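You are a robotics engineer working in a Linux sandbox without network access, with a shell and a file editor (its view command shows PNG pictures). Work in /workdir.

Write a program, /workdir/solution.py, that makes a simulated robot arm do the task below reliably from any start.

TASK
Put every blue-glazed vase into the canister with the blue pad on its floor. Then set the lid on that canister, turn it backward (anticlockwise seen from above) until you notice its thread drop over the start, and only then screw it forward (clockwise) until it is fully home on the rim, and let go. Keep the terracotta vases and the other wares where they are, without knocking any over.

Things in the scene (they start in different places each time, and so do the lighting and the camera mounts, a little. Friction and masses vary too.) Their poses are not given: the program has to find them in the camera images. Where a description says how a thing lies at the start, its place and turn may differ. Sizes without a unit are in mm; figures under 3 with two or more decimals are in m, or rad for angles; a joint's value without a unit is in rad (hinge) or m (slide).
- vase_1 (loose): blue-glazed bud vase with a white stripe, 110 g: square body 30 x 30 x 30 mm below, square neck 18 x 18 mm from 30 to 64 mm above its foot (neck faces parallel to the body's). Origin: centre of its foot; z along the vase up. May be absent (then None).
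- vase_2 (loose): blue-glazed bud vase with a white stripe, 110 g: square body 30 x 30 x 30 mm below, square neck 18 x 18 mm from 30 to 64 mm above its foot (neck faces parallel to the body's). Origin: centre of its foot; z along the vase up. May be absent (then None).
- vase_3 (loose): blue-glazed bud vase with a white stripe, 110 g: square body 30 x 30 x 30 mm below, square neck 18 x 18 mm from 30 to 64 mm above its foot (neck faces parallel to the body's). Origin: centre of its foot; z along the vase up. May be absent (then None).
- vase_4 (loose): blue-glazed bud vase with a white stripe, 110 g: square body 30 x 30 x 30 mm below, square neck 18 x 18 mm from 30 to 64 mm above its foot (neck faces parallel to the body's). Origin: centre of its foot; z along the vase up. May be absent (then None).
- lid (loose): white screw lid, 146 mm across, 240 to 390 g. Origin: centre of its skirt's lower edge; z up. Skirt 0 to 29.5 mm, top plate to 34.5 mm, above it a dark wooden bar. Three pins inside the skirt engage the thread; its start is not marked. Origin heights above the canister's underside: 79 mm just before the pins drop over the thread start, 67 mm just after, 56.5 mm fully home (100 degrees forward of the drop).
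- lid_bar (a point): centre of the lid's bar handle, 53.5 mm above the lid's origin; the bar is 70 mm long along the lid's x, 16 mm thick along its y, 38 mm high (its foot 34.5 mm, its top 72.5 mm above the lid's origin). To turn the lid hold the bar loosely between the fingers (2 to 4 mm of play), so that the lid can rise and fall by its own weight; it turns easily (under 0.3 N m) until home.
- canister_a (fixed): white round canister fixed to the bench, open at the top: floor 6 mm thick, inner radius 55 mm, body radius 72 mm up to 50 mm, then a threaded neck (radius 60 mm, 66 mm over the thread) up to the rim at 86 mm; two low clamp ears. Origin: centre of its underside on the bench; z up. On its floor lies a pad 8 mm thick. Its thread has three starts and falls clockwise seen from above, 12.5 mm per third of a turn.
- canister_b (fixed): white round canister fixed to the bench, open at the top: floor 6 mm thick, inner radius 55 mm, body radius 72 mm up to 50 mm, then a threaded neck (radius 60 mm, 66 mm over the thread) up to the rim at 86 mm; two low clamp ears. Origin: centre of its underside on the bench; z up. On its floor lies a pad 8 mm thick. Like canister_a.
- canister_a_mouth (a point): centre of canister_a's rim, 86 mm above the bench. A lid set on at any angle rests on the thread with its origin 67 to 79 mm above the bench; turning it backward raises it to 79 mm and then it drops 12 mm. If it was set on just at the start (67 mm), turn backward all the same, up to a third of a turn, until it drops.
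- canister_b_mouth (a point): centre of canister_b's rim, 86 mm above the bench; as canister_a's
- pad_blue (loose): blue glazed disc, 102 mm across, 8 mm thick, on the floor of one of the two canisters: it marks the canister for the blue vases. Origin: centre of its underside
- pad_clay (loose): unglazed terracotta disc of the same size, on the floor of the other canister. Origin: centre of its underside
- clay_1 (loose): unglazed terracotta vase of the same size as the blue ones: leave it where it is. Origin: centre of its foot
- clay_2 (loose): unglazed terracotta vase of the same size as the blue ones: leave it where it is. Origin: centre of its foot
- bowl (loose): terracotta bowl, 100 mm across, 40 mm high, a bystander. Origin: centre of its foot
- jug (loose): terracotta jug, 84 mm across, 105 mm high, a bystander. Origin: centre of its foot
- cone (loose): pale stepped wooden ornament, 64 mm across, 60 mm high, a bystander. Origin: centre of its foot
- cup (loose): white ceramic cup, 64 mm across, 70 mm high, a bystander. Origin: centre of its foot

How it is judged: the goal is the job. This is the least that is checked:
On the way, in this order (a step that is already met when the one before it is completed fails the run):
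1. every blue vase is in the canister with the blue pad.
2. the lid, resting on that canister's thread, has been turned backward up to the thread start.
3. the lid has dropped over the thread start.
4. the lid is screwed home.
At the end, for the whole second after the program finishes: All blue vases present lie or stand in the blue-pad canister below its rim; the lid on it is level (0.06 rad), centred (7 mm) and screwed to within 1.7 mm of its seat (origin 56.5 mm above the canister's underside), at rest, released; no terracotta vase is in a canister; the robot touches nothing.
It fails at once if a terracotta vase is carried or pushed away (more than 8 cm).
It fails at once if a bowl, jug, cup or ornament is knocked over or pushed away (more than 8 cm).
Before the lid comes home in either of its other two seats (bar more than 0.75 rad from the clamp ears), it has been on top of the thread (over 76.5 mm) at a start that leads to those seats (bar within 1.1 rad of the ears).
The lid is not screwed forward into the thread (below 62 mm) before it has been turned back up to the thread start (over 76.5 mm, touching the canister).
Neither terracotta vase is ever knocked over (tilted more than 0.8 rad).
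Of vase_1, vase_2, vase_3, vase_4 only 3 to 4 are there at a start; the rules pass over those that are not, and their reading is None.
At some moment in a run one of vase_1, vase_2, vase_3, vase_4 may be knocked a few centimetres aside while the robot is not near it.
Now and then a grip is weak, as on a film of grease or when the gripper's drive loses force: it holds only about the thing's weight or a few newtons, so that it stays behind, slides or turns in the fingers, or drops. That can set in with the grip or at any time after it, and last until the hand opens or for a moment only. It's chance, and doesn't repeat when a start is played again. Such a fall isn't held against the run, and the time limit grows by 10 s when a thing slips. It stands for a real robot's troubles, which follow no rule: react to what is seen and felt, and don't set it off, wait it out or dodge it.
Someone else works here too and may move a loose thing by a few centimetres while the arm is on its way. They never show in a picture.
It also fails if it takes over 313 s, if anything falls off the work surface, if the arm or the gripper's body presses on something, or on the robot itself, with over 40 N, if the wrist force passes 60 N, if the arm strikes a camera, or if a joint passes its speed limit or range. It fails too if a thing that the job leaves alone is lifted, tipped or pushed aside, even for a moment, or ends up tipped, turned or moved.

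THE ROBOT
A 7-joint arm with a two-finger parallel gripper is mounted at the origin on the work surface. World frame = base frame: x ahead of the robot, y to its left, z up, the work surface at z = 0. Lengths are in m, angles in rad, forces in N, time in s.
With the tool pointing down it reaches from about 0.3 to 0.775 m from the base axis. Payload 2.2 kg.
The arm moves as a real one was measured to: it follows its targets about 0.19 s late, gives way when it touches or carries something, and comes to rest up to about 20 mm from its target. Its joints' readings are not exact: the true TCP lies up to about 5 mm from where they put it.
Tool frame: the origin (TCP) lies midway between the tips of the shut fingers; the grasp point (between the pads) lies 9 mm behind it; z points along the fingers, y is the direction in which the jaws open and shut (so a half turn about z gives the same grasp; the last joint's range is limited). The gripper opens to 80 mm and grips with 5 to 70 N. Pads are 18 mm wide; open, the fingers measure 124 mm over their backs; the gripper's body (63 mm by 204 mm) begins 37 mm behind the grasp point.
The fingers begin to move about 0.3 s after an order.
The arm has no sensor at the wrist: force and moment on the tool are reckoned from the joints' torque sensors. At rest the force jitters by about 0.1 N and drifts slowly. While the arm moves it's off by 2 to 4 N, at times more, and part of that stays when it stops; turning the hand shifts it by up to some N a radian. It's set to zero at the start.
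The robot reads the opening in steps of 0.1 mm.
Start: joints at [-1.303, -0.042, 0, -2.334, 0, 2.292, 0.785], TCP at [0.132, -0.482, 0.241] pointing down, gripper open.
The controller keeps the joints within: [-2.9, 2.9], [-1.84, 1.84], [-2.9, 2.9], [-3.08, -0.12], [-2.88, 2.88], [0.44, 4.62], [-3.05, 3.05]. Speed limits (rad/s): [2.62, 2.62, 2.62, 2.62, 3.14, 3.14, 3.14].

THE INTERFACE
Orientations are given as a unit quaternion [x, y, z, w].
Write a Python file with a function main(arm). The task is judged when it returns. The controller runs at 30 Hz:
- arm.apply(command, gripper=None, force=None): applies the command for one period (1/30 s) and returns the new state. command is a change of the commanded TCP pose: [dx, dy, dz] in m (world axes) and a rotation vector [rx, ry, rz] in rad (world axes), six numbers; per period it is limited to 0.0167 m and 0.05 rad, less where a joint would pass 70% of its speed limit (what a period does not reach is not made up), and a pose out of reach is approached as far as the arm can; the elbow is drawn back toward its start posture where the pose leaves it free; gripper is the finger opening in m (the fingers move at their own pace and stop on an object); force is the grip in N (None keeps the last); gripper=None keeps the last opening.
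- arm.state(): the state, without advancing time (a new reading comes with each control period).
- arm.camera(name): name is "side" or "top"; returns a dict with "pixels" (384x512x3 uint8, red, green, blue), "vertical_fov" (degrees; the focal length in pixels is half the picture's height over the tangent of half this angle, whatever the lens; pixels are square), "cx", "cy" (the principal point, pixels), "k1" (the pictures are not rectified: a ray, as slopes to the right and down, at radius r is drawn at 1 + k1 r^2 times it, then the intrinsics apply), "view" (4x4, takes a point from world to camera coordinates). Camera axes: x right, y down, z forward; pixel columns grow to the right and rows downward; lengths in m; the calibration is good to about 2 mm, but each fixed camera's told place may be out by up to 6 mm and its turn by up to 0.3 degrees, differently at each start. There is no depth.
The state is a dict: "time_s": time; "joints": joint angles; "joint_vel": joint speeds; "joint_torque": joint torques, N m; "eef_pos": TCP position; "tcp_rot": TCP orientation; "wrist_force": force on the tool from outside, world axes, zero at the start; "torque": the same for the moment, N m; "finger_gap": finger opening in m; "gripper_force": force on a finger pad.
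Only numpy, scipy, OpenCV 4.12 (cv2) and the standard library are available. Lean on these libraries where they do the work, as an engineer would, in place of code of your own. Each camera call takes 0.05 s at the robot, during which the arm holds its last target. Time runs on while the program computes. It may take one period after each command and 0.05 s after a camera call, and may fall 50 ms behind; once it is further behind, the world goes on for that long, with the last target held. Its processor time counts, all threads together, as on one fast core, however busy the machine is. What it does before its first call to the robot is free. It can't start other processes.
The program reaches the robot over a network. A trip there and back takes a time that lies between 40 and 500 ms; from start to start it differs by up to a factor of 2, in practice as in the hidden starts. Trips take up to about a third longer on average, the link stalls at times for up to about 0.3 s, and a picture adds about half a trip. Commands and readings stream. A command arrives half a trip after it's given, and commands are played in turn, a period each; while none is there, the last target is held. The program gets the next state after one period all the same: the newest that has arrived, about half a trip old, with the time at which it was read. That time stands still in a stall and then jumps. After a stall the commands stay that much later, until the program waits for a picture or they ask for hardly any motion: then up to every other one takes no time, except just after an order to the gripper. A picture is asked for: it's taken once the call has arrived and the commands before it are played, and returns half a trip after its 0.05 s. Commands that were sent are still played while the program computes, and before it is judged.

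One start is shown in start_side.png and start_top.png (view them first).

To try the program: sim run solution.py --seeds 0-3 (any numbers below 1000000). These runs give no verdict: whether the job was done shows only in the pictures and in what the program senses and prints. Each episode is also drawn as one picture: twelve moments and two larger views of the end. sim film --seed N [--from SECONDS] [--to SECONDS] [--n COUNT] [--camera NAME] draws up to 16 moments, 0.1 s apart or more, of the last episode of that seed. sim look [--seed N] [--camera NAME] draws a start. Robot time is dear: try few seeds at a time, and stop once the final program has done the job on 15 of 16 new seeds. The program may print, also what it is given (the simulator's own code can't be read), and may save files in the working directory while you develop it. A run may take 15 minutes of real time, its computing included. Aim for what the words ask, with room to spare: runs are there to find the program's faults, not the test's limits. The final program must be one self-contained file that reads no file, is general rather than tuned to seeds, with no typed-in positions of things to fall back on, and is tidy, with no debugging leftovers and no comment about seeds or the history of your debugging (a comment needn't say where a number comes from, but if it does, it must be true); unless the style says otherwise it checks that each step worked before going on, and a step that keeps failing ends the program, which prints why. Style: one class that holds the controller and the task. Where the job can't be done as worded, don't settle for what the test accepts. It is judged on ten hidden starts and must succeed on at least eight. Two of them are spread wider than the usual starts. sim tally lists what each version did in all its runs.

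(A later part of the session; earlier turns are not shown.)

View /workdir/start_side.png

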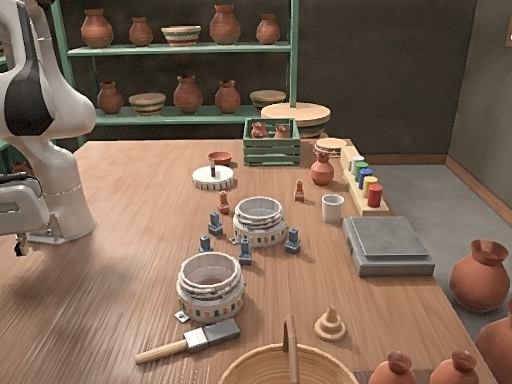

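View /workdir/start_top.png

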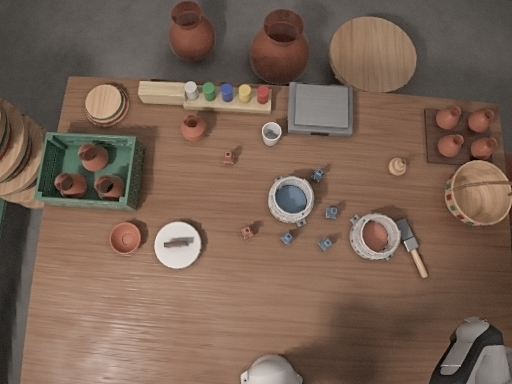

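```bash
cd /workdir; cat > dev/vis.py <<'E'
from types import SimpleNamespace

import cv2
import numpy as np
from scipy import ndimage, optimize
from scipy.spatial.transform import Rotation

# Sizes of the things (m).
VASE_BODY, VASE_NECK, VASE_HEIGHT = 0.030, 0.018, 0.064
LID_RADIUS, LID_PLATE, LID_TOP = 0.073, 0.0345, 0.0725
BAR_LENGTH, BAR_WIDTH = 0.070, 0.016
RIM, BORE, PAD_TOP = 0.086, 0.055, 0.014
CANISTER_RINGS = ((0.072, 0.0), (0.072, 0.050), (0.064, 0.078), (0.060, RIM))  # radius, height
LID_RINGS = ((LID_RADIUS, 0.0), (LID_RADIUS, LID_PLATE))

# The part of the bench that is searched, and its raster.
CELL = 0.002
BENCH = np.stack(np.meshgrid(np.arange(0.20, 0.86, CELL), np.arange(-0.56, 0.56, CELL), indexing="ij"), -1)
COLOUR_BLUR = 1.3  # px: the cameras resolve colour less finely than brightness


def heading(angle):
    return np.stack([np.cos(angle), np.sin(angle)], -1)


def at_height(xy, z):
    xy = np.asarray(xy, float)
    return np.concatenate([xy, np.broadcast_to(z, xy.shape[:-1])[..., None]], -1)


def wrap(angle, period):
    return (angle + period / 2) % period - period / 2


def develop(shot):
    """A camera's picture with its geometry, brightness and colour planes."""
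    rgb = np.asarray(shot["pixels"], np.float32)
    view = np.asarray(shot["view"], float)
    grey = cv2.cvtColor(rgb, cv2.COLOR_RGB2GRAY)
    blue = rgb[..., 2] - rgb[..., 0]
    return SimpleNamespace(
        rot=view[:3, :3], eye=-view[:3, :3].T @ view[:3, 3], k1=shot["k1"],
        focal=len(rgb) / 2 / np.tan(np.radians(shot["vertical_fov"]) / 2),
        centre=np.array([shot["cx"], shot["cy"]]), grey=grey, blue=blue,
        tint=blue / (cv2.GaussianBlur(grey, (0, 0), COLOUR_BLUR) + 5))


def project(view, points):
    local = (points - view.eye) @ view.rot.T
    slope = local[..., :2] / local[..., 2:]
    return view.centre + view.focal * slope * (1 + view.k1 * (slope ** 2).sum(-1, keepdims=True))


def sample(plane, pixels):
    return ndimage.map_coordinates(plane, [pixels[..., 1], pixels[..., 0]], order=1, mode="nearest")


def plan_view(view, plane, z):
    """A picture plane resampled onto the bench raster, true for things at height z."""
    pixels = project(view, at_height(BENCH, z)).astype(np.float32)
    return cv2.remap(plane, pixels, None, cv2.INTER_LINEAR, borderMode=cv2.BORDER_REPLICATE)


def ring_mean(plan, inner, outer):
    n = int(outer / CELL)
    radius = np.hypot(*np.mgrid[-n:n + 1, -n:n + 1]) * CELL
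    kernel = ((radius >= inner) & (radius <= outer)).astype(np.float32)
    return cv2.filter2D(plan, -1, kernel / kernel.sum())


def peaks(score, spacing, least):
    """Raster cells of the local maxima of a score, best first."""
    cells = np.argwhere((score == ndimage.maximum_filter(score, int(spacing / CELL))) & (score > least))
    return sorted(map(tuple, cells), key=lambda cell: -score[cell])


def fit_round(view, xy, rings):
    """Centre of a white round thing on the brown bench, from the colour edge of its outline."""
    normals = heading(np.linspace(0, 2 * np.pi, 72, endpoint=False))
    steps = np.arange(-4, 4.01, 0.25)

    def outline(centre):
        points = np.concatenate([project(view, at_height(centre + r * normals, z)) for r, z in rings])
        return points[np.argmax(points @ normals.T, 0)]

    for _ in range(3):
        start = outline(xy)
        lines = start[:, None] + steps[:, None] * normals[:, None]
        fall = -ndimage.gaussian_filter1d(sample(view.blue, lines), 3, order=1, mode="nearest")
        weight = np.maximum(fall - 0.6 * fall.max(1, keepdims=True), 1e-9)
        edge = (start * normals).sum(1) + weight @ steps / weight.sum(1)
        fit = optimize.least_squares(lambda p: (outline(p[:2]) * normals).sum(1) + p[2] - edge,
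                                     [*xy, 0.0], loss="cauchy", f_scale=0.3, x_scale=[0.003, 0.003, 1])
        xy = fit.x[:2]
    return xy, np.mean(np.abs(fit.fun) < 0.7), fit.x[2]


def find_rounds(view):
    """The canisters and the lid, as far as they are seen, and the tints of bench and white glaze."""
    tint = plan_view(view, view.tint, 0.045)
    bench = np.median(tint)
    pale = np.clip((tint - bench) / -bench, 0, 0.7)
    score = ring_mean(pale, 0.056, 0.070) - ring_mean(pale, 0.080, 0.092)
    inside, ring = ring_mean(tint, 0.020, 0.036), ring_mean(tint, 0.056, 0.066)
    found = {}
    for cell in peaks(score, 0.12, 0.3):
        step = (inside[cell] - ring[cell]) / -bench
        name = "blue" if step > 0.25 else "clay" if step < -0.45 else "lid"
        xy, share, grow = fit_round(view, BENCH[cell], LID_RINGS if name == "lid" else CANISTER_RINGS)
        print('   ', name, xy.round(4), 'score %.2f step %.2f share %.2f grow %.2f bench %.2f ring %.2f' % (score[cell], step, share, grow, bench, ring[cell]))
        if share > 0.5:
            found.setdefault(name, xy)
    return found


def box_faces(size, z0, z1):
    """Corners (6 x 4 x 3) and outward normals of an upright box."""
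    foot = np.array([[1, 1], [-1, 1], [-1, -1], [1, -1]]) * np.asarray(size) / 2
    low, high = at_height(foot, z0), at_height(foot, z1)
    sides = [[low[i - 1], low[i], high[i], high[i - 1]] for i in range(4)]
    normals = [[1, 0, 0], [0, 1, 0], [-1, 0, 0], [0, -1, 0], [0, 0, 1], [0, 0, -1]]
    return np.array(sides + [high, low]), np.array(normals, float)


VASE_PARTS = [box_faces(VASE_BODY, 0, VASE_BODY), box_faces(VASE_NECK, VASE_BODY, VASE_HEIGHT),
              box_faces(0.009, VASE_HEIGHT, VASE_HEIGHT)]
VASE_FACES, VASE_NORMALS = (np.concatenate(part) for part in zip(*VASE_PARTS))


def vase_frame(xy, yaw, lying, floor):
    """Rotation and origin of a vase whose body is centred over xy; a lying one's neck points along yaw."""
    rot = Rotation.from_euler("ZY", [yaw, lying * np.pi / 2]).as_matrix()
    return rot, at_height(xy, floor + VASE_BODY / 2) - rot[:, 2] * VASE_BODY / 2


def fit_vase(view, xy, lying, floor=0.0, half=14, fine=4):
    """Place, turn and misfit of the vase model that best explains the patch of picture round xy."""
    corner = np.round(project(view, at_height(xy, floor + 0.025))).astype(int) - half
    size = 2 * half + 1
    window = np.s_[corner[1]:corner[1] + size, corner[0]:corner[0] + size]
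    grey, tint = np.log(view.grey[window] + 10).ravel(), view.tint[window].ravel()
    v, u = np.mgrid[-1:1:size * 1j, -1:1:size * 1j].reshape(2, -1)
    ground = np.c_[np.ones_like(u), u, v]
    pixel = (np.arange(size * fine)[:, None] // fine * size + np.arange(size * fine) // fine).ravel()
    faces = len(VASE_FACES) + 1

    def unexplained(basis, values, scale):
        weight = np.ones(len(values))
        for _ in range(2):
            weighted = basis.T * weight
            rest = values - basis @ np.linalg.solve(weighted @ basis + 1e-3 * np.eye(len(weighted)), weighted @ values)
            weight = 1 / (1 + (rest / scale) ** 2)
        return -np.log(weight).sum()

    def misfit(pose):
        rot, origin = vase_frame(xy + pose[:2] * 0.003, pose[2] * 0.3, lying, floor)
        corners = VASE_FACES @ rot.T + origin
        seen = ((view.eye - corners[:, 0]) * (VASE_NORMALS @ rot.T)).sum(1) > 0
        polygons = np.round(((project(view, corners) - corner + 0.5) * fine - 0.5) * 16).astype(np.int32)
        labels = np.zeros((size * fine, size * fine), np.uint8)
        order = np.flatnonzero(seen)
        for face in order if (view.eye - origin) @ rot[:, 2] > VASE_BODY else order[::-1]:
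            cv2.fillConvexPoly(labels, polygons[face], int(face) + 1, shift=4)
        cover = np.bincount(pixel * faces + labels.ravel(), minlength=size * size * faces).reshape(-1, faces) / fine ** 2
        shape = cv2.GaussianBlur(1 - cover[:, 0].reshape(size, size), (0, 0), COLOUR_BLUR).ravel()
        return (unexplained(np.c_[ground, shape], tint, 0.06)
                + unexplained(np.c_[ground * cover[:, :1], cover[:, order + 1]], grey, 0.15))

    if lying:
        starts = [np.r_[-heading(yaw) * 0.012 / 0.003, yaw / 0.3] for yaw in np.arange(12) * np.pi / 6]
    else:
        starts = [np.r_[0, 0, yaw / 0.3] for yaw in np.arange(6) * np.pi / 12]
    starts.sort(key=misfit)
    fits = [optimize.minimize(misfit, start, method="Nelder-Mead",
                              options=dict(initial_simplex=start + np.r_[np.zeros((1, 3)), 0.7 * np.eye(3)],
                                           xatol=0.06, fatol=1.0, maxfev=70)) for start in starts[:2]]
    best = min(fits, key=lambda fit: fit.fun)
    return SimpleNamespace(xy=xy + best.x[:2] * 0.003, yaw=best.x[2] * 0.3, lying=lying, misfit=best.fun, alt=[f.x.round(2) for f in fits])


def find_blue_spots(view, rounds):
    tint = plan_view(view, view.tint, 0.03)
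    core = ring_mean(tint, 0, 0.010)
    score = core - ring_mean(tint, 0.026, 0.036)
    out = []
    for cell in peaks(score, 0.03, 0.2):
        if all(np.linalg.norm(BENCH[cell] - xy) > 0.07 for xy in rounds.values()):
            out.append((BENCH[cell], score[cell], core[cell]))
    return out
E
cat > dev/t1.py <<'E'
import sys,pickle,time; sys.path.insert(0,'dev')
from vis import *
T=[]
for i in range(16):
    d=pickle.load(open(f'data/cap_{i}.pkl','rb')); t0=time.time(); v=develop(d['top']); print(i)
    r=find_rounds(v); t1=time.time()
    for xy,sc,co in find_blue_spots(v,r):
        if co<-.03: 
            continue
        t2=time.time(); f=fit_vase(v,xy,False); g=fit_vase(v,xy,True)
        print('      ',xy.round(3),'sc %.2f core %.2f'%(sc,co),((f.xy-xy)*1e3).round(1),'fit %.0f ly %.0f'%(f.misfit,g.misfit),f.alt,'%.2f %.2f'%(t1-t0,time.time()-t2))
        u=project(v,at_height(xy,.03)).round().astype(int); w=10
        im=cv2.resize(d['top']['pixels'][u[1]-w:u[1]+w,u[0]-w:u[0]+w,::-1],(160,160),interpolation=cv2.INTER_CUBIC); im2=im.copy()
        rot,o=vase_frame(f.xy,f.yaw,False,0)
        for k in (4,10): cv2.polylines(im,[((project(v,VASE_FACES[k]@rot.T+o)-u+w+.5)*8).astype(np.int32)],True,(0,255,255),1,cv2.LINE_AA)
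        T.append(np.vstack([im2,im]))
cv2.imwrite('/tmp/a.png',np.vstack([np.hstack(T[j*12:j*12+12]) for j in range(4)]))
E
OMP_NUM_THREADS=1 python3 dev/t1.py
```

View /tmp/a.png

```text
0
    clay [0.6377 0.0336] score 0.62 step -0.93 share 0.93 grow 0.31 bench -0.48 ring -0.08
    lid [0.4663 0.3568] score 0.62 step -0.13 share 0.85 grow 0.07 bench -0.48 ring -0.06
    blue [ 0.5608 -0.2207] score 0.59 step 0.66 share 0.81 grow 0.28 bench -0.48 ring -0.05
    lid [ 0.867  -0.1612] score 0.34 step 0.03 share 0.32 grow -0.24 bench -0.48 ring -0.04
    lid [ 0.8693 -0.0746] score 0.33 step 0.04 share 0.29 grow 0.04 bench -0.48 ring -0.04
    lid [0.6771 0.5375] score 0.31 step 0.19 share 0.42 grow -0.09 bench -0.48 ring -0.03
       [ 0.666 -0.094] sc 0.70 core 0.21 [ 2.3 -0.8] fit 522 ly 885 [array([ 0.75, -0.32,  4.25]), array([ 0.77, -0.28,  4.25])] 0.15 0.06
       [ 0.478 -0.038] sc 0.67 core 0.19 [ 1.4 -2.1] fit 384 ly 713 [array([ 0.48, -0.67,  4.48]), array([ 0.47, -0.69, -0.74])] 0.15 0.07
       [0.436 0.088] sc 0.62 core 0.17 [1.3 1.8] fit 480 ly 803 [array([0.44, 0.59, 4.26]), array([0.42, 0.6 , 4.39])] 0.15 0.06
       [0.65 0.19] sc 0.60 core 0.14 [3.2 0.5] fit 459 ly 820 [array([ 1.18,  0.23, -1.64]), array([1.06, 0.17, 3.5 ])] 0.15 0.07
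       [ 0.412 -0.398] sc 0.33 core -0.02 [-1.3 -7.1] fit 1038 ly 550 [array([-0.43, -2.35,  3.28]), array([-0.22, -2.35,  3.29])] 0.15 0.07
       [0.522 0.516] sc 0.31 core 0.00 [-2.5  8.2] fit 1703 ly 1511 [array([-0.82,  2.73,  0.11]), array([-0.79,  2.72,  0.1 ])] 0.15 0.07
       [0.732 0.514] sc 0.27 core 0.03 [-6.9 11.5] fit 1337 ly 1319 [array([-2.29,  3.83,  5.04]), array([-2.4 ,  2.14, -0.17])] 0.15 0.07
1
    lid [0.4426 0.3596] score 0.66 step -0.06 share 0.86 grow 0.44 bench -0.46 ring -0.06
    clay [0.6527 0.081 ] score 0.59 step -0.96 share 0.92 grow 0.21 bench -0.46 ring -0.08
    blue [ 0.5815 -0.3242] score 0.54 step 0.64 share 0.74 grow 0.16 bench -0.46 ring -0.06
    lid [0.6662 0.5379] score 0.37 step 0.21 share 0.42 grow -1.35 bench -0.46 ring -0.02
       [0.568 0.252] sc 0.63 core 0.18 [2.3 0.7] fit 364 ly 703 [array([0.75, 0.24, 1.16]), array([0.76, 0.22, 1.3 ])] 0.10 0.07
       [0.472 0.01 ] sc 0.63 core 0.17 [ 1.9 -1.1] fit 301 ly 708 [array([ 0.65, -0.39,  4.78]), array([ 0.63, -0.37, -0.54])] 0.10 0.06
       [0.482 0.098] sc 0.62 core 0.16 [ 1.1 -0.1] fit 296 ly 612 [array([ 0.34, -0.14,  3.76]), array([ 0.36, -0.04,  3.89])] 0.10 0.06
       [ 0.43  -0.056] sc 0.56 core 0.12 [ 1.  -2.4] fit 274 ly 587 [array([ 0.32, -0.79,  3.29]), array([ 0.3 , -0.72,  3.33])] 0.10 0.06
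       [ 0.428 -0.37 ] sc 0.34 core -0.02 [ -2.7 -20.7] fit 670 ly 466 [array([-0.9 , -6.89,  3.83]), array([-0.12, -4.02,  3.87])] 0.10 0.08
       [0.51  0.522] sc 0.31 core 0.01 [-2.2  8.4] fit 1836 ly 1603 [array([-0.73,  2.81,  0.5 ]), array([-0.9 ,  2.72,  0.63])] 0.10 0.07
       [0.72 0.52] sc 0.24 core 0.03 [-7.6 11.4] fit 1075 ly 1110 [array([-1.95,  3.87,  5.  ]), array([-2.52,  3.79, -0.26])] 0.10 0.07
2
    lid [ 0.5291 -0.0494] score 0.67 step -0.07 share 0.90 grow 0.25 bench -0.47 ring -0.06
    clay [0.4082 0.1964] score 0.59 step -0.98 share 0.83 grow 0.43 bench -0.47 ring -0.08
    blue [ 0.4325 -0.2917] score 0.55 step 0.71 share 0.83 grow 0.11 bench -0.47 ring -0.05
    lid [ 0.8694 -0.1606] score 0.40 step 0.08 share 0.33 grow -0.25 bench -0.47 ring -0.06
    lid [ 0.8674 -0.0773] score 0.38 step 0.08 share 0.35 grow -0.69 bench -0.47 ring -0.06
       [ 0.63  -0.182] sc 0.66 core 0.19 [ 2.1 -2.9] fit 378 ly 745 [array([ 0.58, -0.96,  4.36]), array([ 0.69, -0.97,  4.42])] 0.11 0.06
       [ 0.416 -0.128] sc 0.65 core 0.21 [ 1.  -1.9] fit 409 ly 786 [array([ 0.35, -0.56,  2.97]), array([ 0.34, -0.64,  2.88])] 0.11 0.06
       [ 0.546 -0.188] sc 0.64 core 0.18 [ 1.6 -2.8] fit 425 ly 768 [array([ 0.5 , -0.95,  3.23]), array([ 0.53, -0.94,  3.21])] 0.11 0.07
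       [0.626 0.16 ] sc 0.60 core 0.14 [2.6 1. ] fit 455 ly 683 [array([ 0.92,  0.36, -0.33]), array([ 0.86,  0.34, -0.24])] 0.11 0.06
       [ 0.51  -0.412] sc 0.32 core -0.02 [-1.2 -7. ] fit 1067 ly 661 [array([-0.41, -2.34,  3.82]), array([-0.32, -2.22,  3.77])] 0.11 0.07
       [0.522 0.516] sc 0.31 core -0.02 [4.  0.3] fit 2260 ly 2073 [array([1.32, 0.08, 0.16]), array([1.34, 0.1 , 0.17])] 0.11 0.07
       [0.73  0.512] sc 0.23 core -0.00 [-14.1  12.4] fit 1373 ly 1288 [array([-4.71,  4.15,  5.23]), array([-3.93,  8.05, -5.7 ])] 0.11 0.08
       [0.596 0.514] sc 0.20 core -0.02 [21.2 11.3] fit 2113 ly 1979 [array([ 4.44,  0.84, -0.33]), array([7.06, 3.76, 0.13])] 0.11 0.08
3
    lid [ 0.5101 -0.3291] score 0.65 step -0.08 share 0.93 grow 0.17 bench -0.40 ring -0.06
    blue [0.5983 0.0231] score 0.63 step 0.82 share 0.74 grow -0.00 bench -0.40 ring -0.06
    clay [0.5388 0.3228] score 0.51 step -0.95 share 0.71 grow -0.13 bench -0.40 ring -0.10
    lid [ 0.8549 -0.0759] score 0.37 step 0.02 share 0.46 grow 0.23 bench -0.40 ring -0.05
    lid [ 0.8573 -0.1674] score 0.35 step 0.02 share 0.39 grow 0.09 bench -0.40 ring -0.05
       [ 0.572 -0.188] sc 0.60 core 0.19 [ 2.8 -2.5] fit 361 ly 670 [array([ 0.95, -0.83,  0.71]), array([ 0.93, -0.81,  0.72])] 0.10 0.06
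       [ 0.694 -0.138] sc 0.59 core 0.19 [ 3.3 -1.7] fit 434 ly 699 [array([ 0.98, -0.51,  1.18]), array([ 1.09, -0.58,  1.05])] 0.10 0.07
       [ 0.444 -0.002] sc 0.51 core 0.13 [-0.3 -1.5] fit 370 ly 702 [array([ 0.02, -0.43,  0.29]), array([-0.11, -0.5 ,  0.04])] 0.10 0.06
       [0.682 0.18 ] sc 0.49 core 0.13 [3.  1.7] fit 678 ly 834 [array([ 0.99,  0.56, -0.98]), array([ 0.89,  0.52, -0.68])] 0.10 0.06
       [0.514 0.512] sc 0.27 core 0.00 [ 3. -1.] fit 1568 ly 1423 [array([ 0.97, -0.19,  0.09]), array([ 0.99, -0.34,  0.13])] 0.10 0.06
       [ 0.504 -0.438] sc 0.25 core -0.01 [ 1.6 -7. ] fit 1773 ly 1665 [array([ 0.77, -2.4 ,  3.81]), array([ 0.53, -2.32,  3.48])] 0.10 0.07
4
    lid [0.6011 0.0342] score 0.69 step -0.06 share 1.00 grow 0.07 bench -0.44 ring -0.09
    clay [0.5711 0.3103] score 0.61 step -1.01 share 0.92 grow 0.09 bench -0.44 ring -0.08
    blue [ 0.5441 -0.2215] score 0.59 step 0.59 share 0.79 grow -0.30 bench -0.44 ring -0.06
    lid [0.6653 0.5268] score 0.35 step 0.16 share 0.38 grow -0.81 bench -0.44 ring -0.02
       [0.44  0.058] sc 0.58 core 0.16 [2.2 0.1] fit 274 ly 559 [array([0.78, 0.04, 2.47]), array([0.75, 0.05, 2.45])] 0.09 0.06
       [0.394 0.164] sc 0.55 core 0.14 [0.5 0.7] fit 254 ly 575 [array([0.11, 0.24, 3.49]), array([0.16, 0.24, 3.6 ])] 0.09 0.06
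       [ 0.474 -0.056] sc 0.53 core 0.11 [ 1.6 -2.3] fit 310 ly 587 [array([ 0.58, -0.85,  0.15]), array([ 0.53, -0.76,  0.21])] 0.09 0.07
       [0.512 0.512] sc 0.31 core 0.01 [1.6 7.6] fit 1931 ly 1821 [array([0.5 , 2.41, 0.26]), array([0.52, 2.53, 0.23])] 0.09 0.07
       [ 0.516 -0.408] sc 0.30 core -0.03 [-2.7 -5.5] fit 957 ly 488 [array([-0.91, -1.89,  4.02]), array([-0.89, -1.82,  4.06])] 0.09 0.07
       [0.722 0.51 ] sc 0.22 core 0.01 [-5.3 10.9] fit 912 ly 832 [array([-1.91,  3.14,  4.89]), array([-1.75,  3.64,  0.28])] 0.09 0.08
5
    lid [ 0.4618 -0.361 ] score 0.66 step -0.25 share 1.00 grow 0.11 bench -0.41 ring -0.05
    clay [0.6012 0.016 ] score 0.62 step -1.23 share 0.82 grow 0.23 bench -0.41 ring -0.07
    blue [0.5462 0.2739] score 0.61 step 0.91 share 0.93 grow -0.27 bench -0.41 ring -0.03
    lid [ 0.4243 -0.5722] score 0.39 step -0.19 share 0.39 grow -1.99 bench -0.41 ring -0.19
    lid [0.667  0.5247] score 0.35 step 0.16 share 0.50 grow -0.40 bench -0.41 ring 0.01
       [ 0.5   -0.218] sc 0.65 core 0.25 [ 1.2 -3.5] fit 322 ly 680 [array([ 0.42, -1.18,  3.23]), array([ 0.47, -1.28,  3.33])] 0.12 0.06
       [ 0.446 -0.002] sc 0.62 core 0.22 [ 1.6 -1. ] fit 375 ly 703 [array([ 0.53, -0.33,  2.28]), array([ 0.54, -0.37,  2.26])] 0.12 0.06
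       [0.654 0.156] sc 0.61 core 0.21 [ 2.4 -0.4] fit 423 ly 777 [array([ 0.8 , -0.13, -0.53]), array([ 0.85, -0.08,  4.72])] 0.12 0.07
       [ 0.496 -0.074] sc 0.59 core 0.18 [ 2.  -1.7] fit 425 ly 774 [array([ 0.67, -0.56,  1.81]), array([ 0.7 , -0.56,  1.67])] 0.12 0.07
       [ 0.472 -0.53 ] sc 0.30 core -0.01 [-24.6  -2.9] fit 900 ly 472 [array([-7.3 , -0.56,  2.86]), array([-8.2 , -0.95,  3.48])] 0.12 0.08
       [0.518 0.512] sc 0.29 core 0.03 [1.1 1.7] fit 1924 ly 1675 [array([0.59, 0.44, 0.22]), array([0.36, 0.56, 0.21])] 0.12 0.06
       [ 0.402 -0.522] sc 0.27 core -0.02 [ 9.1 -7.4] fit 1201 ly 729 [array([ 3.03, -2.46,  3.03]), array([ 2.08, -2.2 ,  3.08])] 0.12 0.07
       [0.724 0.508] sc 0.22 core 0.05 [-6.6  4.5] fit 1144 ly 1104 [array([-2.15,  1.4 ,  5.73]), array([-2.21,  1.51,  0.39])] 0.12 0.07
6
    lid [ 0.659  -0.2534] score 0.67 step -0.06 share 1.00 grow 0.08 bench -0.46 ring -0.09
    blue [0.5307 0.0295] score 0.62 step 0.56 share 0.85 grow 0.05 bench -0.46 ring -0.06
    clay [0.627  0.2977] score 0.61 step -0.93 share 0.85 grow 0.16 bench -0.46 ring -0.10
    lid [0.6622 0.5236] score 0.33 step 0.22 share 0.42 grow -0.99 bench -0.46 ring -0.06
       [0.46  0.208] sc 0.55 core 0.10 [2.1 3.3] fit 280 ly 599 [array([0.69, 1.11, 4.54]), array([0.7 , 1.1 , 4.45])] 0.09 0.07
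       [ 0.474 -0.102] sc 0.54 core 0.07 [ 0.5 -1.5] fit 208 ly 538 [array([ 0.17, -0.51,  0.8 ]), array([ 0.22, -0.57,  0.75])] 0.09 0.06
       [ 0.568 -0.102] sc 0.53 core 0.09 [ 1.2 -1.2] fit 221 ly 520 [array([ 0.41, -0.4 ,  2.74]), array([ 0.58, -0.4 ,  3.27])] 0.09 0.06
       [0.508 0.514] sc 0.33 core 0.00 [1.1 6.4] fit 1672 ly 1472 [array([0.36, 2.13, 0.36]), array([0.3 , 1.99, 0.45])] 0.09 0.06
       [0.718 0.512] sc 0.25 core 0.02 [-5.2 11.9] fit 830 ly 818 [array([-1.76,  3.94, -0.17]), array([-1.74,  3.96,  5.26])] 0.09 0.08
7
    lid [0.5782 0.3047] score 0.64 step -0.16 share 0.85 grow 0.09 bench -0.40 ring -0.06
    clay [ 0.5229 -0.1206] score 0.62 step -1.19 share 0.81 grow -0.12 bench -0.40 ring -0.08
    blue [0.6707 0.0553] score 0.49 step 0.73 share 0.65 grow -0.10 bench -0.40 ring -0.04
    lid [0.667  0.5575] score 0.39 step 0.08 share 0.21 grow -0.10 bench -0.40 ring 0.02
    clay [0.5538 0.5654] score 0.30 step -1.36 share 0.53 grow -1.65 bench -0.40 ring -0.03
       [ 0.62  -0.212] sc 0.64 core 0.23 [ 2.8 -1.1] fit 548 ly 821 [array([ 1.14, -0.61,  1.59]), array([ 0.93, -0.37,  1.49])] 0.12 0.07
       [0.534 0.046] sc 0.60 core 0.23 [ 4.3 -0.8] fit 638 ly 932 [array([ 1.43, -0.26,  1.65]), array([ 1.48, -0.27,  1.7 ])] 0.12 0.06
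       [0.516 0.104] sc 0.59 core 0.22 [3.7 0.7] fit 531 ly 801 [array([1.25, 0.23, 1.47]), array([1.24, 0.22, 1.34])] 0.12 0.07
       [0.682 0.196] sc 0.45 core 0.15 [1.7 0.5] fit 680 ly 842 [array([0.77, 0.17, 0.23]), array([0.57, 0.15, 0.38])] 0.12 0.06
       [0.512 0.512] sc 0.37 core 0.02 [2.8 7.9] fit 1584 ly 1426 [array([0.67, 2.55, 0.23]), array([0.92, 2.63, 0.18])] 0.12 0.07
       [ 0.374 -0.388] sc 0.29 core 0.01 [ -1.5 -21.2] fit 788 ly 637 [array([-0.49, -7.08,  4.06]), array([-0.54, -7.32,  3.81])] 0.12 0.08
       [0.588 0.508] sc 0.25 core 0.01 [23.8 14.4] fit 1797 ly 1644 [array([7.95, 4.78, 0.06]), array([7.86, 4.76, 0.1 ])] 0.12 0.07
       [0.72  0.512] sc 0.21 core 0.03 [-14.7  12.3] fit 1375 ly 1350 [array([-4.89,  4.11,  5.39]), array([-4.81,  7.72, -0.21])] 0.12 0.07
8
    lid [ 0.5477 -0.2395] score 0.69 step -0.12 share 0.93 grow 0.28 bench -0.42 ring -0.08
    blue [ 0.5574 -0.0163] score 0.63 step 0.76 share 0.83 grow 0.11 bench -0.42 ring -0.07
    clay [0.4675 0.2866] score 0.62 step -1.04 share 0.79 grow 0.29 bench -0.42 ring -0.11
    lid [0.6686 0.5247] score 0.37 step 0.17 share 0.31 grow -0.53 bench -0.42 ring -0.01
       [ 0.4   -0.158] sc 0.57 core 0.18 [ 0.4 -2.4] fit 328 ly 598 [array([ 0.24, -0.81,  3.7 ]), array([ 0.12, -0.81,  3.47])] 0.10 0.07
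       [ 0.684 -0.084] sc 0.54 core 0.15 [ 1.8 -0.6] fit 351 ly 653 [array([ 0.6 , -0.2 ,  4.27]), array([ 0.66, -0.2 , -0.86])] 0.10 0.06
       [0.434 0.066] sc 0.50 core 0.10 [ 0.  -0.5] fit 237 ly 524 [array([-0.02, -0.18,  3.64]), array([ 0.01, -0.17,  3.76])] 0.10 0.07
       [0.514 0.512] sc 0.31 core 0.02 [2.2 6.5] fit 1924 ly 1753 [array([0.87, 2.03, 0.27]), array([0.75, 2.16, 0.37])] 0.10 0.07
       [ 0.452 -0.386] sc 0.30 core 0.01 [-5.  -8.6] fit 1005 ly 548 [array([-1.67, -2.86,  3.49]), array([-1.03, -2.3 ,  3.47])] 0.10 0.08
       [ 0.392 -0.422] sc 0.26 core -0.01 [1.6 1.7] fit 1130 ly 671 [array([0.61, 0.11, 3.26]), array([0.55, 0.55, 2.66])] 0.10 0.07
       [0.724 0.506] sc 0.20 core 0.03 [-7.4 13.5] fit 1097 ly 1034 [array([-3.78,  4.35,  5.03]), array([-2.47,  4.51,  4.95])] 0.10 0.08
9
    lid [ 0.4343 -0.3384] score 0.65 step -0.22 share 1.00 grow 0.18 bench -0.44 ring -0.07
    clay [0.5083 0.2722] score 0.59 step -0.98 share 0.83 grow 0.06 bench -0.44 ring -0.11
    blue [0.6948 0.0058] score 0.58 step 0.75 share 0.79 grow -0.14 bench -0.44 ring -0.06
    lid [ 0.8646 -0.1579] score 0.39 step 0.09 share 0.42 grow 0.11 bench -0.44 ring -0.07
    lid [ 0.869  -0.0791] score 0.37 step 0.09 share 0.29 grow 0.05 bench -0.44 ring -0.07
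    lid [0.6807 0.5384] score 0.33 step 0.20 share 0.42 grow -0.19 bench -0.44 ring -0.01
       [ 0.438 -0.172] sc 0.60 core 0.17 [ 0.8 -2.4] fit 273 ly 604 [array([ 0.23, -0.77,  0.72]), array([ 0.27, -0.79,  0.74])] 0.15 0.06
       [0.496 0.04 ] sc 0.60 core 0.15 [ 2.8 -0.4] fit 414 ly 681 [array([ 0.95, -0.21,  3.2 ]), array([ 0.93, -0.13,  3.05])] 0.15 0.06
       [0.556 0.144] sc 0.58 core 0.14 [3.3 0.5] fit 728 ly 983 [array([1.1 , 0.18, 2.79]), array([1.17, 0.26, 2.91])] 0.15 0.07
       [ 0.592 -0.138] sc 0.58 core 0.14 [ 3.6 -2. ] fit 317 ly 637 [array([ 1.2 , -0.66,  1.77]), array([ 1.23, -0.79,  1.74])] 0.15 0.06
       [0.526 0.514] sc 0.31 core 0.02 [0.9 3. ] fit 1824 ly 1574 [array([0.3 , 1.  , 0.07]), array([0.49, 0.95, 0.16])] 0.15 0.07
       [0.734 0.514] sc 0.24 core 0.04 [-6.5 10.1] fit 1216 ly 1176 [array([-2.9 ,  0.98,  5.62]), array([-2.18,  3.36, -0.38])] 0.15 0.07
       [0.576 0.504] sc 0.20 core -0.01 [-1.6 -1.1] fit 2292 ly 2031 [array([-0.54, -0.36,  2.08]), array([ 0.4 , -0.19,  2.02])] 0.15 0.07
10
    lid [0.4463 0.267 ] score 0.64 step -0.07 share 0.86 grow 0.39 bench -0.45 ring -0.07
    clay [0.5866 0.1021] score 0.62 step -0.97 share 0.85 grow 0.23 bench -0.45 ring -0.09
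    blue [ 0.4198 -0.3372] score 0.58 step 0.51 share 0.93 grow 0.10 bench -0.45 ring -0.05
    lid [0.6718 0.5687] score 0.36 step 0.09 share 0.47 grow -1.36 bench -0.45 ring 0.00
       [ 0.478 -0.214] sc 0.55 core 0.11 [ 0.5 -3.2] fit 515 ly 832 [array([ 0.18, -1.08,  3.16]), array([ 0.1 , -1.27,  3.11])] 0.11 0.07
       [0.436 0.12 ] sc 0.53 core 0.10 [1.7 0.3] fit 275 ly 559 [array([ 0.57,  0.09, -0.19]), array([ 0.54,  0.24, -0.11])] 0.11 0.06
       [ 0.424 -0.034] sc 0.50 core 0.06 [-0.4 -1.7] fit 283 ly 551 [array([-0.12, -0.56,  2.37]), array([-0.07, -0.54,  2.3 ])] 0.11 0.07
       [0.66 0.28] sc 0.50 core 0.06 [2.7 0. ] fit 322 ly 582 [array([ 0.68, -0.02,  3.02]), array([0.88, 0.02, 3.09])] 0.11 0.07
       [ 0.548 -0.47 ] sc 0.35 core -0.01 [-26.8  -8.1] fit 1032 ly 553 [array([-8.95, -2.71,  3.52]), array([-9.21, -3.27,  3.97])] 0.11 0.08
       [0.514 0.512] sc 0.33 core -0.01 [-1.3  8.9] fit 1451 ly 1279 [array([-0.33,  2.96,  0.28]), array([-0.43,  2.96,  0.3 ])] 0.11 0.07
       [ 0.48  -0.484] sc 0.32 core -0.01 [2.1 0.5] fit 1470 ly 886 [array([0.71, 0.15, 3.58]), array([0.74, 0.37, 3.62])] 0.11 0.07
       [0.724 0.51 ] sc 0.23 core 0.01 [-6.1 12.5] fit 1018 ly 1109 [array([-2.04,  4.16,  4.9 ]), array([-2.12,  3.97, -0.45])] 0.11 0.08
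11
    lid [ 0.4213 -0.196 ] score 0.64 step -0.07 share 0.92 grow 0.18 bench -0.48 ring -0.06
    blue [0.4652 0.2451] score 0.64 step 0.72 share 0.75 grow 0.08 bench -0.48 ring -0.07
    clay [ 0.6437 -0.0958] score 0.61 step -0.89 share 0.79 grow 0.08 bench -0.48 ring -0.10
    lid [0.6627 0.5268] score 0.36 step 0.16 share 0.35 grow -1.64 bench -0.48 ring -0.01
       [ 0.49  -0.084] sc 0.66 core 0.17 [ 1.9 -2.6] fit 425 ly 791 [array([ 0.58, -0.87,  0.87]), array([ 0.62, -0.88,  0.78])] 0.10 0.07
       [0.434 0.044] sc 0.63 core 0.16 [ 1.7 -0.6] fit 370 ly 682 [array([ 0.55, -0.19,  3.93]), array([ 0.36, -0.22,  3.91])] 0.10 0.06
       [ 0.644 -0.23 ] sc 0.62 core 0.15 [ 2.3 -3.1] fit 362 ly 693 [array([ 0.77, -1.02,  0.17]), array([ 0.77, -1.04,  0.15])] 0.10 0.07
       [ 0.506 -0.436] sc 0.37 core -0.03 [-24.1  -5.2] fit 978 ly 538 [array([-1.35, -0.76,  3.63]), array([-8.04, -1.72,  3.8 ])] 0.10 0.08
       [0.506 0.514] sc 0.31 core 0.02 [3.6 7.7] fit 2073 ly 1967 [array([1.  , 2.62, 0.13]), array([1.2 , 2.57, 0.25])] 0.10 0.07
       [0.716 0.512] sc 0.25 core 0.04 [-9.2 15.7] fit 1133 ly 1082 [array([-3.19,  4.77,  5.58]), array([-3.07,  5.23,  0.6 ])] 0.10 0.08
12
    lid [0.5926 0.3374] score 0.69 step -0.05 share 0.94 grow 0.19 bench -0.45 ring -0.07
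    clay [0.5485 0.1139] score 0.63 step -0.97 share 0.85 grow 0.06 bench -0.45 ring -0.08
    blue [ 0.4255 -0.1906] score 0.52 step 0.68 share 0.81 grow -0.30 bench -0.45 ring -0.05
    lid [0.6708 0.5268] score 0.37 step 0.11 share 0.43 grow -1.35 bench -0.45 ring -0.00
    lid [ 0.8604 -0.0767] score 0.33 step 0.02 share 0.32 grow -0.64 bench -0.45 ring -0.03
    lid [ 0.859  -0.1588] score 0.31 step 0.03 share 0.35 grow -0.92 bench -0.45 ring -0.04
       [0.448 0.22 ] sc 0.64 core 0.19 [2.6 2. ] fit 510 ly 865 [array([0.94, 0.54, 1.99]), array([0.85, 0.66, 1.79])] 0.18 0.07
       [0.406 0.13 ] sc 0.64 core 0.20 [ 2.3 -0.5] fit 435 ly 715 [array([ 0.78, -0.17,  2.13]), array([ 0.63, -0.09,  2.1 ])] 0.18 0.07
       [ 0.516 -0.074] sc 0.62 core 0.21 [ 2.4 -2. ] fit 859 ly 1082 [array([ 0.81, -0.77,  1.21]), array([ 0.79, -0.66,  1.19])] 0.18 0.06
       [ 0.602 -0.282] sc 0.53 core 0.11 [ 2.2 -1.4] fit 517 ly 669 [array([ 0.75, -0.46,  0.58]), array([ 0.72, -0.32,  0.64])] 0.18 0.06
       [0.516 0.518] sc 0.30 core 0.01 [4.1 5.3] fit 2089 ly 1951 [array([1.38, 1.76, 0.03]), array([1.25, 1.62, 0.23])] 0.18 0.07
       [ 0.322 -0.238] sc 0.26 core -0.02 [-0.5 -7.2] fit 1418 ly 1220 [array([-0.43, -3.41,  4.  ]), array([-0.16, -2.39,  3.99])] 0.18 0.07
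       [ 0.302 -0.304] sc 0.25 core -0.03 [2.3 4.5] fit 1119 ly 894 [array([0.75, 1.51, 3.93]), array([0.57, 0.96, 3.4 ])] 0.18 0.07
       [0.724 0.51 ] sc 0.22 core 0.02 [-10.6  24.8] fit 1241 ly 1108 [array([-1.68, -0.3 ,  1.24]), array([-3.53,  8.25,  6.37])] 0.18 0.07
13
    lid [ 0.5694 -0.4121] score 0.66 step -0.14 share 1.00 grow 0.19 bench -0.41 ring -0.07
    clay [0.5393 0.0922] score 0.61 step -0.97 share 0.82 grow 0.30 bench -0.41 ring -0.08
    blue [0.4328 0.2872] score 0.47 step 0.61 share 0.82 grow 0.00 bench -0.41 ring -0.04
    lid [ 0.8664 -0.1613] score 0.37 step 0.07 share 0.32 grow -0.42 bench -0.41 ring -0.05
    lid [ 0.8684 -0.0748] score 0.37 step 0.06 share 0.46 grow -0.50 bench -0.41 ring -0.05
       [ 0.58  -0.134] sc 0.56 core 0.16 [ 1.4 -3.4] fit 260 ly 580 [array([ 0.58, -1.09,  1.49]), array([ 0.45, -1.12,  1.52])] 0.10 0.06
       [0.644 0.156] sc 0.56 core 0.16 [3.1 1.6] fit 607 ly 793 [array([1.05, 0.52, 0.54]), array([1.03, 0.64, 0.19])] 0.10 0.06
       [0.422 0.13 ] sc 0.51 core 0.14 [ 0.  -0.7] fit 362 ly 620 [array([ 0.01, -0.24,  3.72]), array([ 0.  , -0.23,  3.7 ])] 0.10 0.06
       [ 0.4   -0.354] sc 0.29 core -0.00 [ -6.4 -20.3] fit 612 ly 422 [array([-2.15, -6.75,  3.71]), array([-0.65, -4.01,  3.79])] 0.10 0.08
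       [0.522 0.518] sc 0.23 core -0.02 [0.3 0.6] fit 1688 ly 1512 [array([0.09, 0.21, 0.11]), array([0.67, 0.31, 0.15])] 0.10 0.06
       [0.726 0.516] sc 0.20 core 0.01 [-12.1  10.4] fit 1091 ly 1018 [array([-4.07,  3.55,  5.63]), array([-4.02,  3.48,  0.3 ])] 0.10 0.07
14
    lid [0.5197 0.3235] score 0.66 step -0.08 share 0.94 grow 0.27 bench -0.40 ring -0.06
    clay [ 0.5008 -0.2551] score 0.57 step -1.15 share 0.79 grow -0.06 bench -0.40 ring -0.08
    blue [0.5851 0.0074] score 0.51 step 0.73 share 0.76 grow -0.59 bench -0.40 ring -0.04
    lid [0.6673 0.5334] score 0.36 step 0.14 share 0.44 grow -2.03 bench -0.40 ring -0.03
       [0.446 0.008] sc 0.56 core 0.20 [ 3.1 -1.1] fit 531 ly 851 [array([ 1.04, -0.34,  3.73]), array([ 1.03, -0.35,  3.74])] 0.11 0.07
       [0.42 0.16] sc 0.54 core 0.16 [2.  0.1] fit 373 ly 634 [array([0.67, 0.04, 2.  ]), array([0.46, 0.06, 1.99])] 0.11 0.07
       [ 0.436 -0.122] sc 0.52 core 0.17 [ 0.4 -0.6] fit 568 ly 824 [array([ 0.13, -0.19,  1.91]), array([ 0.17, -0.36,  2.08])] 0.11 0.06
       [0.658 0.13 ] sc 0.51 core 0.14 [2.  0.1] fit 452 ly 685 [array([0.36, 0.26, 0.1 ]), array([0.65, 0.03, 0.12])] 0.11 0.06
       [0.51 0.52] sc 0.32 core -0.01 [1.2 1.4] fit 2126 ly 1962 [array([0.68, 0.48, 0.16]), array([0.4 , 0.46, 0.16])] 0.11 0.06
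       [ 0.39 -0.32] sc 0.28 core -0.01 [ -5.8 -20.7] fit 1091 ly 911 [array([-1.92, -6.91,  4.28]), array([-0.69, -3.54,  3.84])] 0.11 0.08
       [ 0.368 -0.388] sc 0.27 core -0.02 [4.3 5.8] fit 1170 ly 930 [array([1.44, 1.94, 3.59]), array([1.03, 1.39, 3.7 ])] 0.11 0.07
15
    clay [0.5793 0.2848] score 0.62 step -1.00 share 0.93 grow 0.04 bench -0.41 ring -0.11
    blue [0.6575 0.0258] score 0.56 step 0.57 share 0.74 grow -0.24 bench -0.41 ring -0.07
    lid [ 0.44   -0.4126] score 0.56 step -0.10 share 0.69 grow 0.48 bench -0.41 ring -0.06
    lid [0.6668 0.5282] score 0.37 step 0.06 share 0.44 grow -0.69 bench -0.41 ring -0.06
       [0.478 0.19 ] sc 0.44 core 0.04 [0.6 0.9] fit 275 ly 496 [array([0.2 , 0.35, 2.67]), array([0.21, 0.31, 2.39])] 0.11 0.07
       [ 0.452 -0.076] sc 0.41 core 0.05 [ 0.3 -0.6] fit 330 ly 500 [array([ 0.08, -0.19,  1.96]), array([ 0.05, -0.08,  2.09])] 0.11 0.06
       [ 0.388 -0.17 ] sc 0.41 core 0.06 [ 0.5 -4.1] fit 341 ly 513 [array([ 0.16, -1.36,  2.97]), array([ 0.2 , -1.37,  3.11])] 0.11 0.06
       [ 0.646 -0.16 ] sc 0.33 core -0.01 [-1.5  1.9] fit 385 ly 505 [array([-0.4 ,  0.57,  3.39]), array([-0.5 ,  0.62,  3.47])] 0.11 0.05
       [0.512 0.518] sc 0.30 core -0.02 [4.1 1.1] fit 1971 ly 1767 [array([1.38, 0.37, 0.28]), array([1.18, 1.27, 0.31])] 0.11 0.06
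       [0.724 0.514] sc 0.23 core -0.01 [-2.2  8.2] fit 979 ly 861 [array([-1.45,  1.38,  3.72]), array([-0.74,  2.73,  4.44])] 0.11 0.06
```

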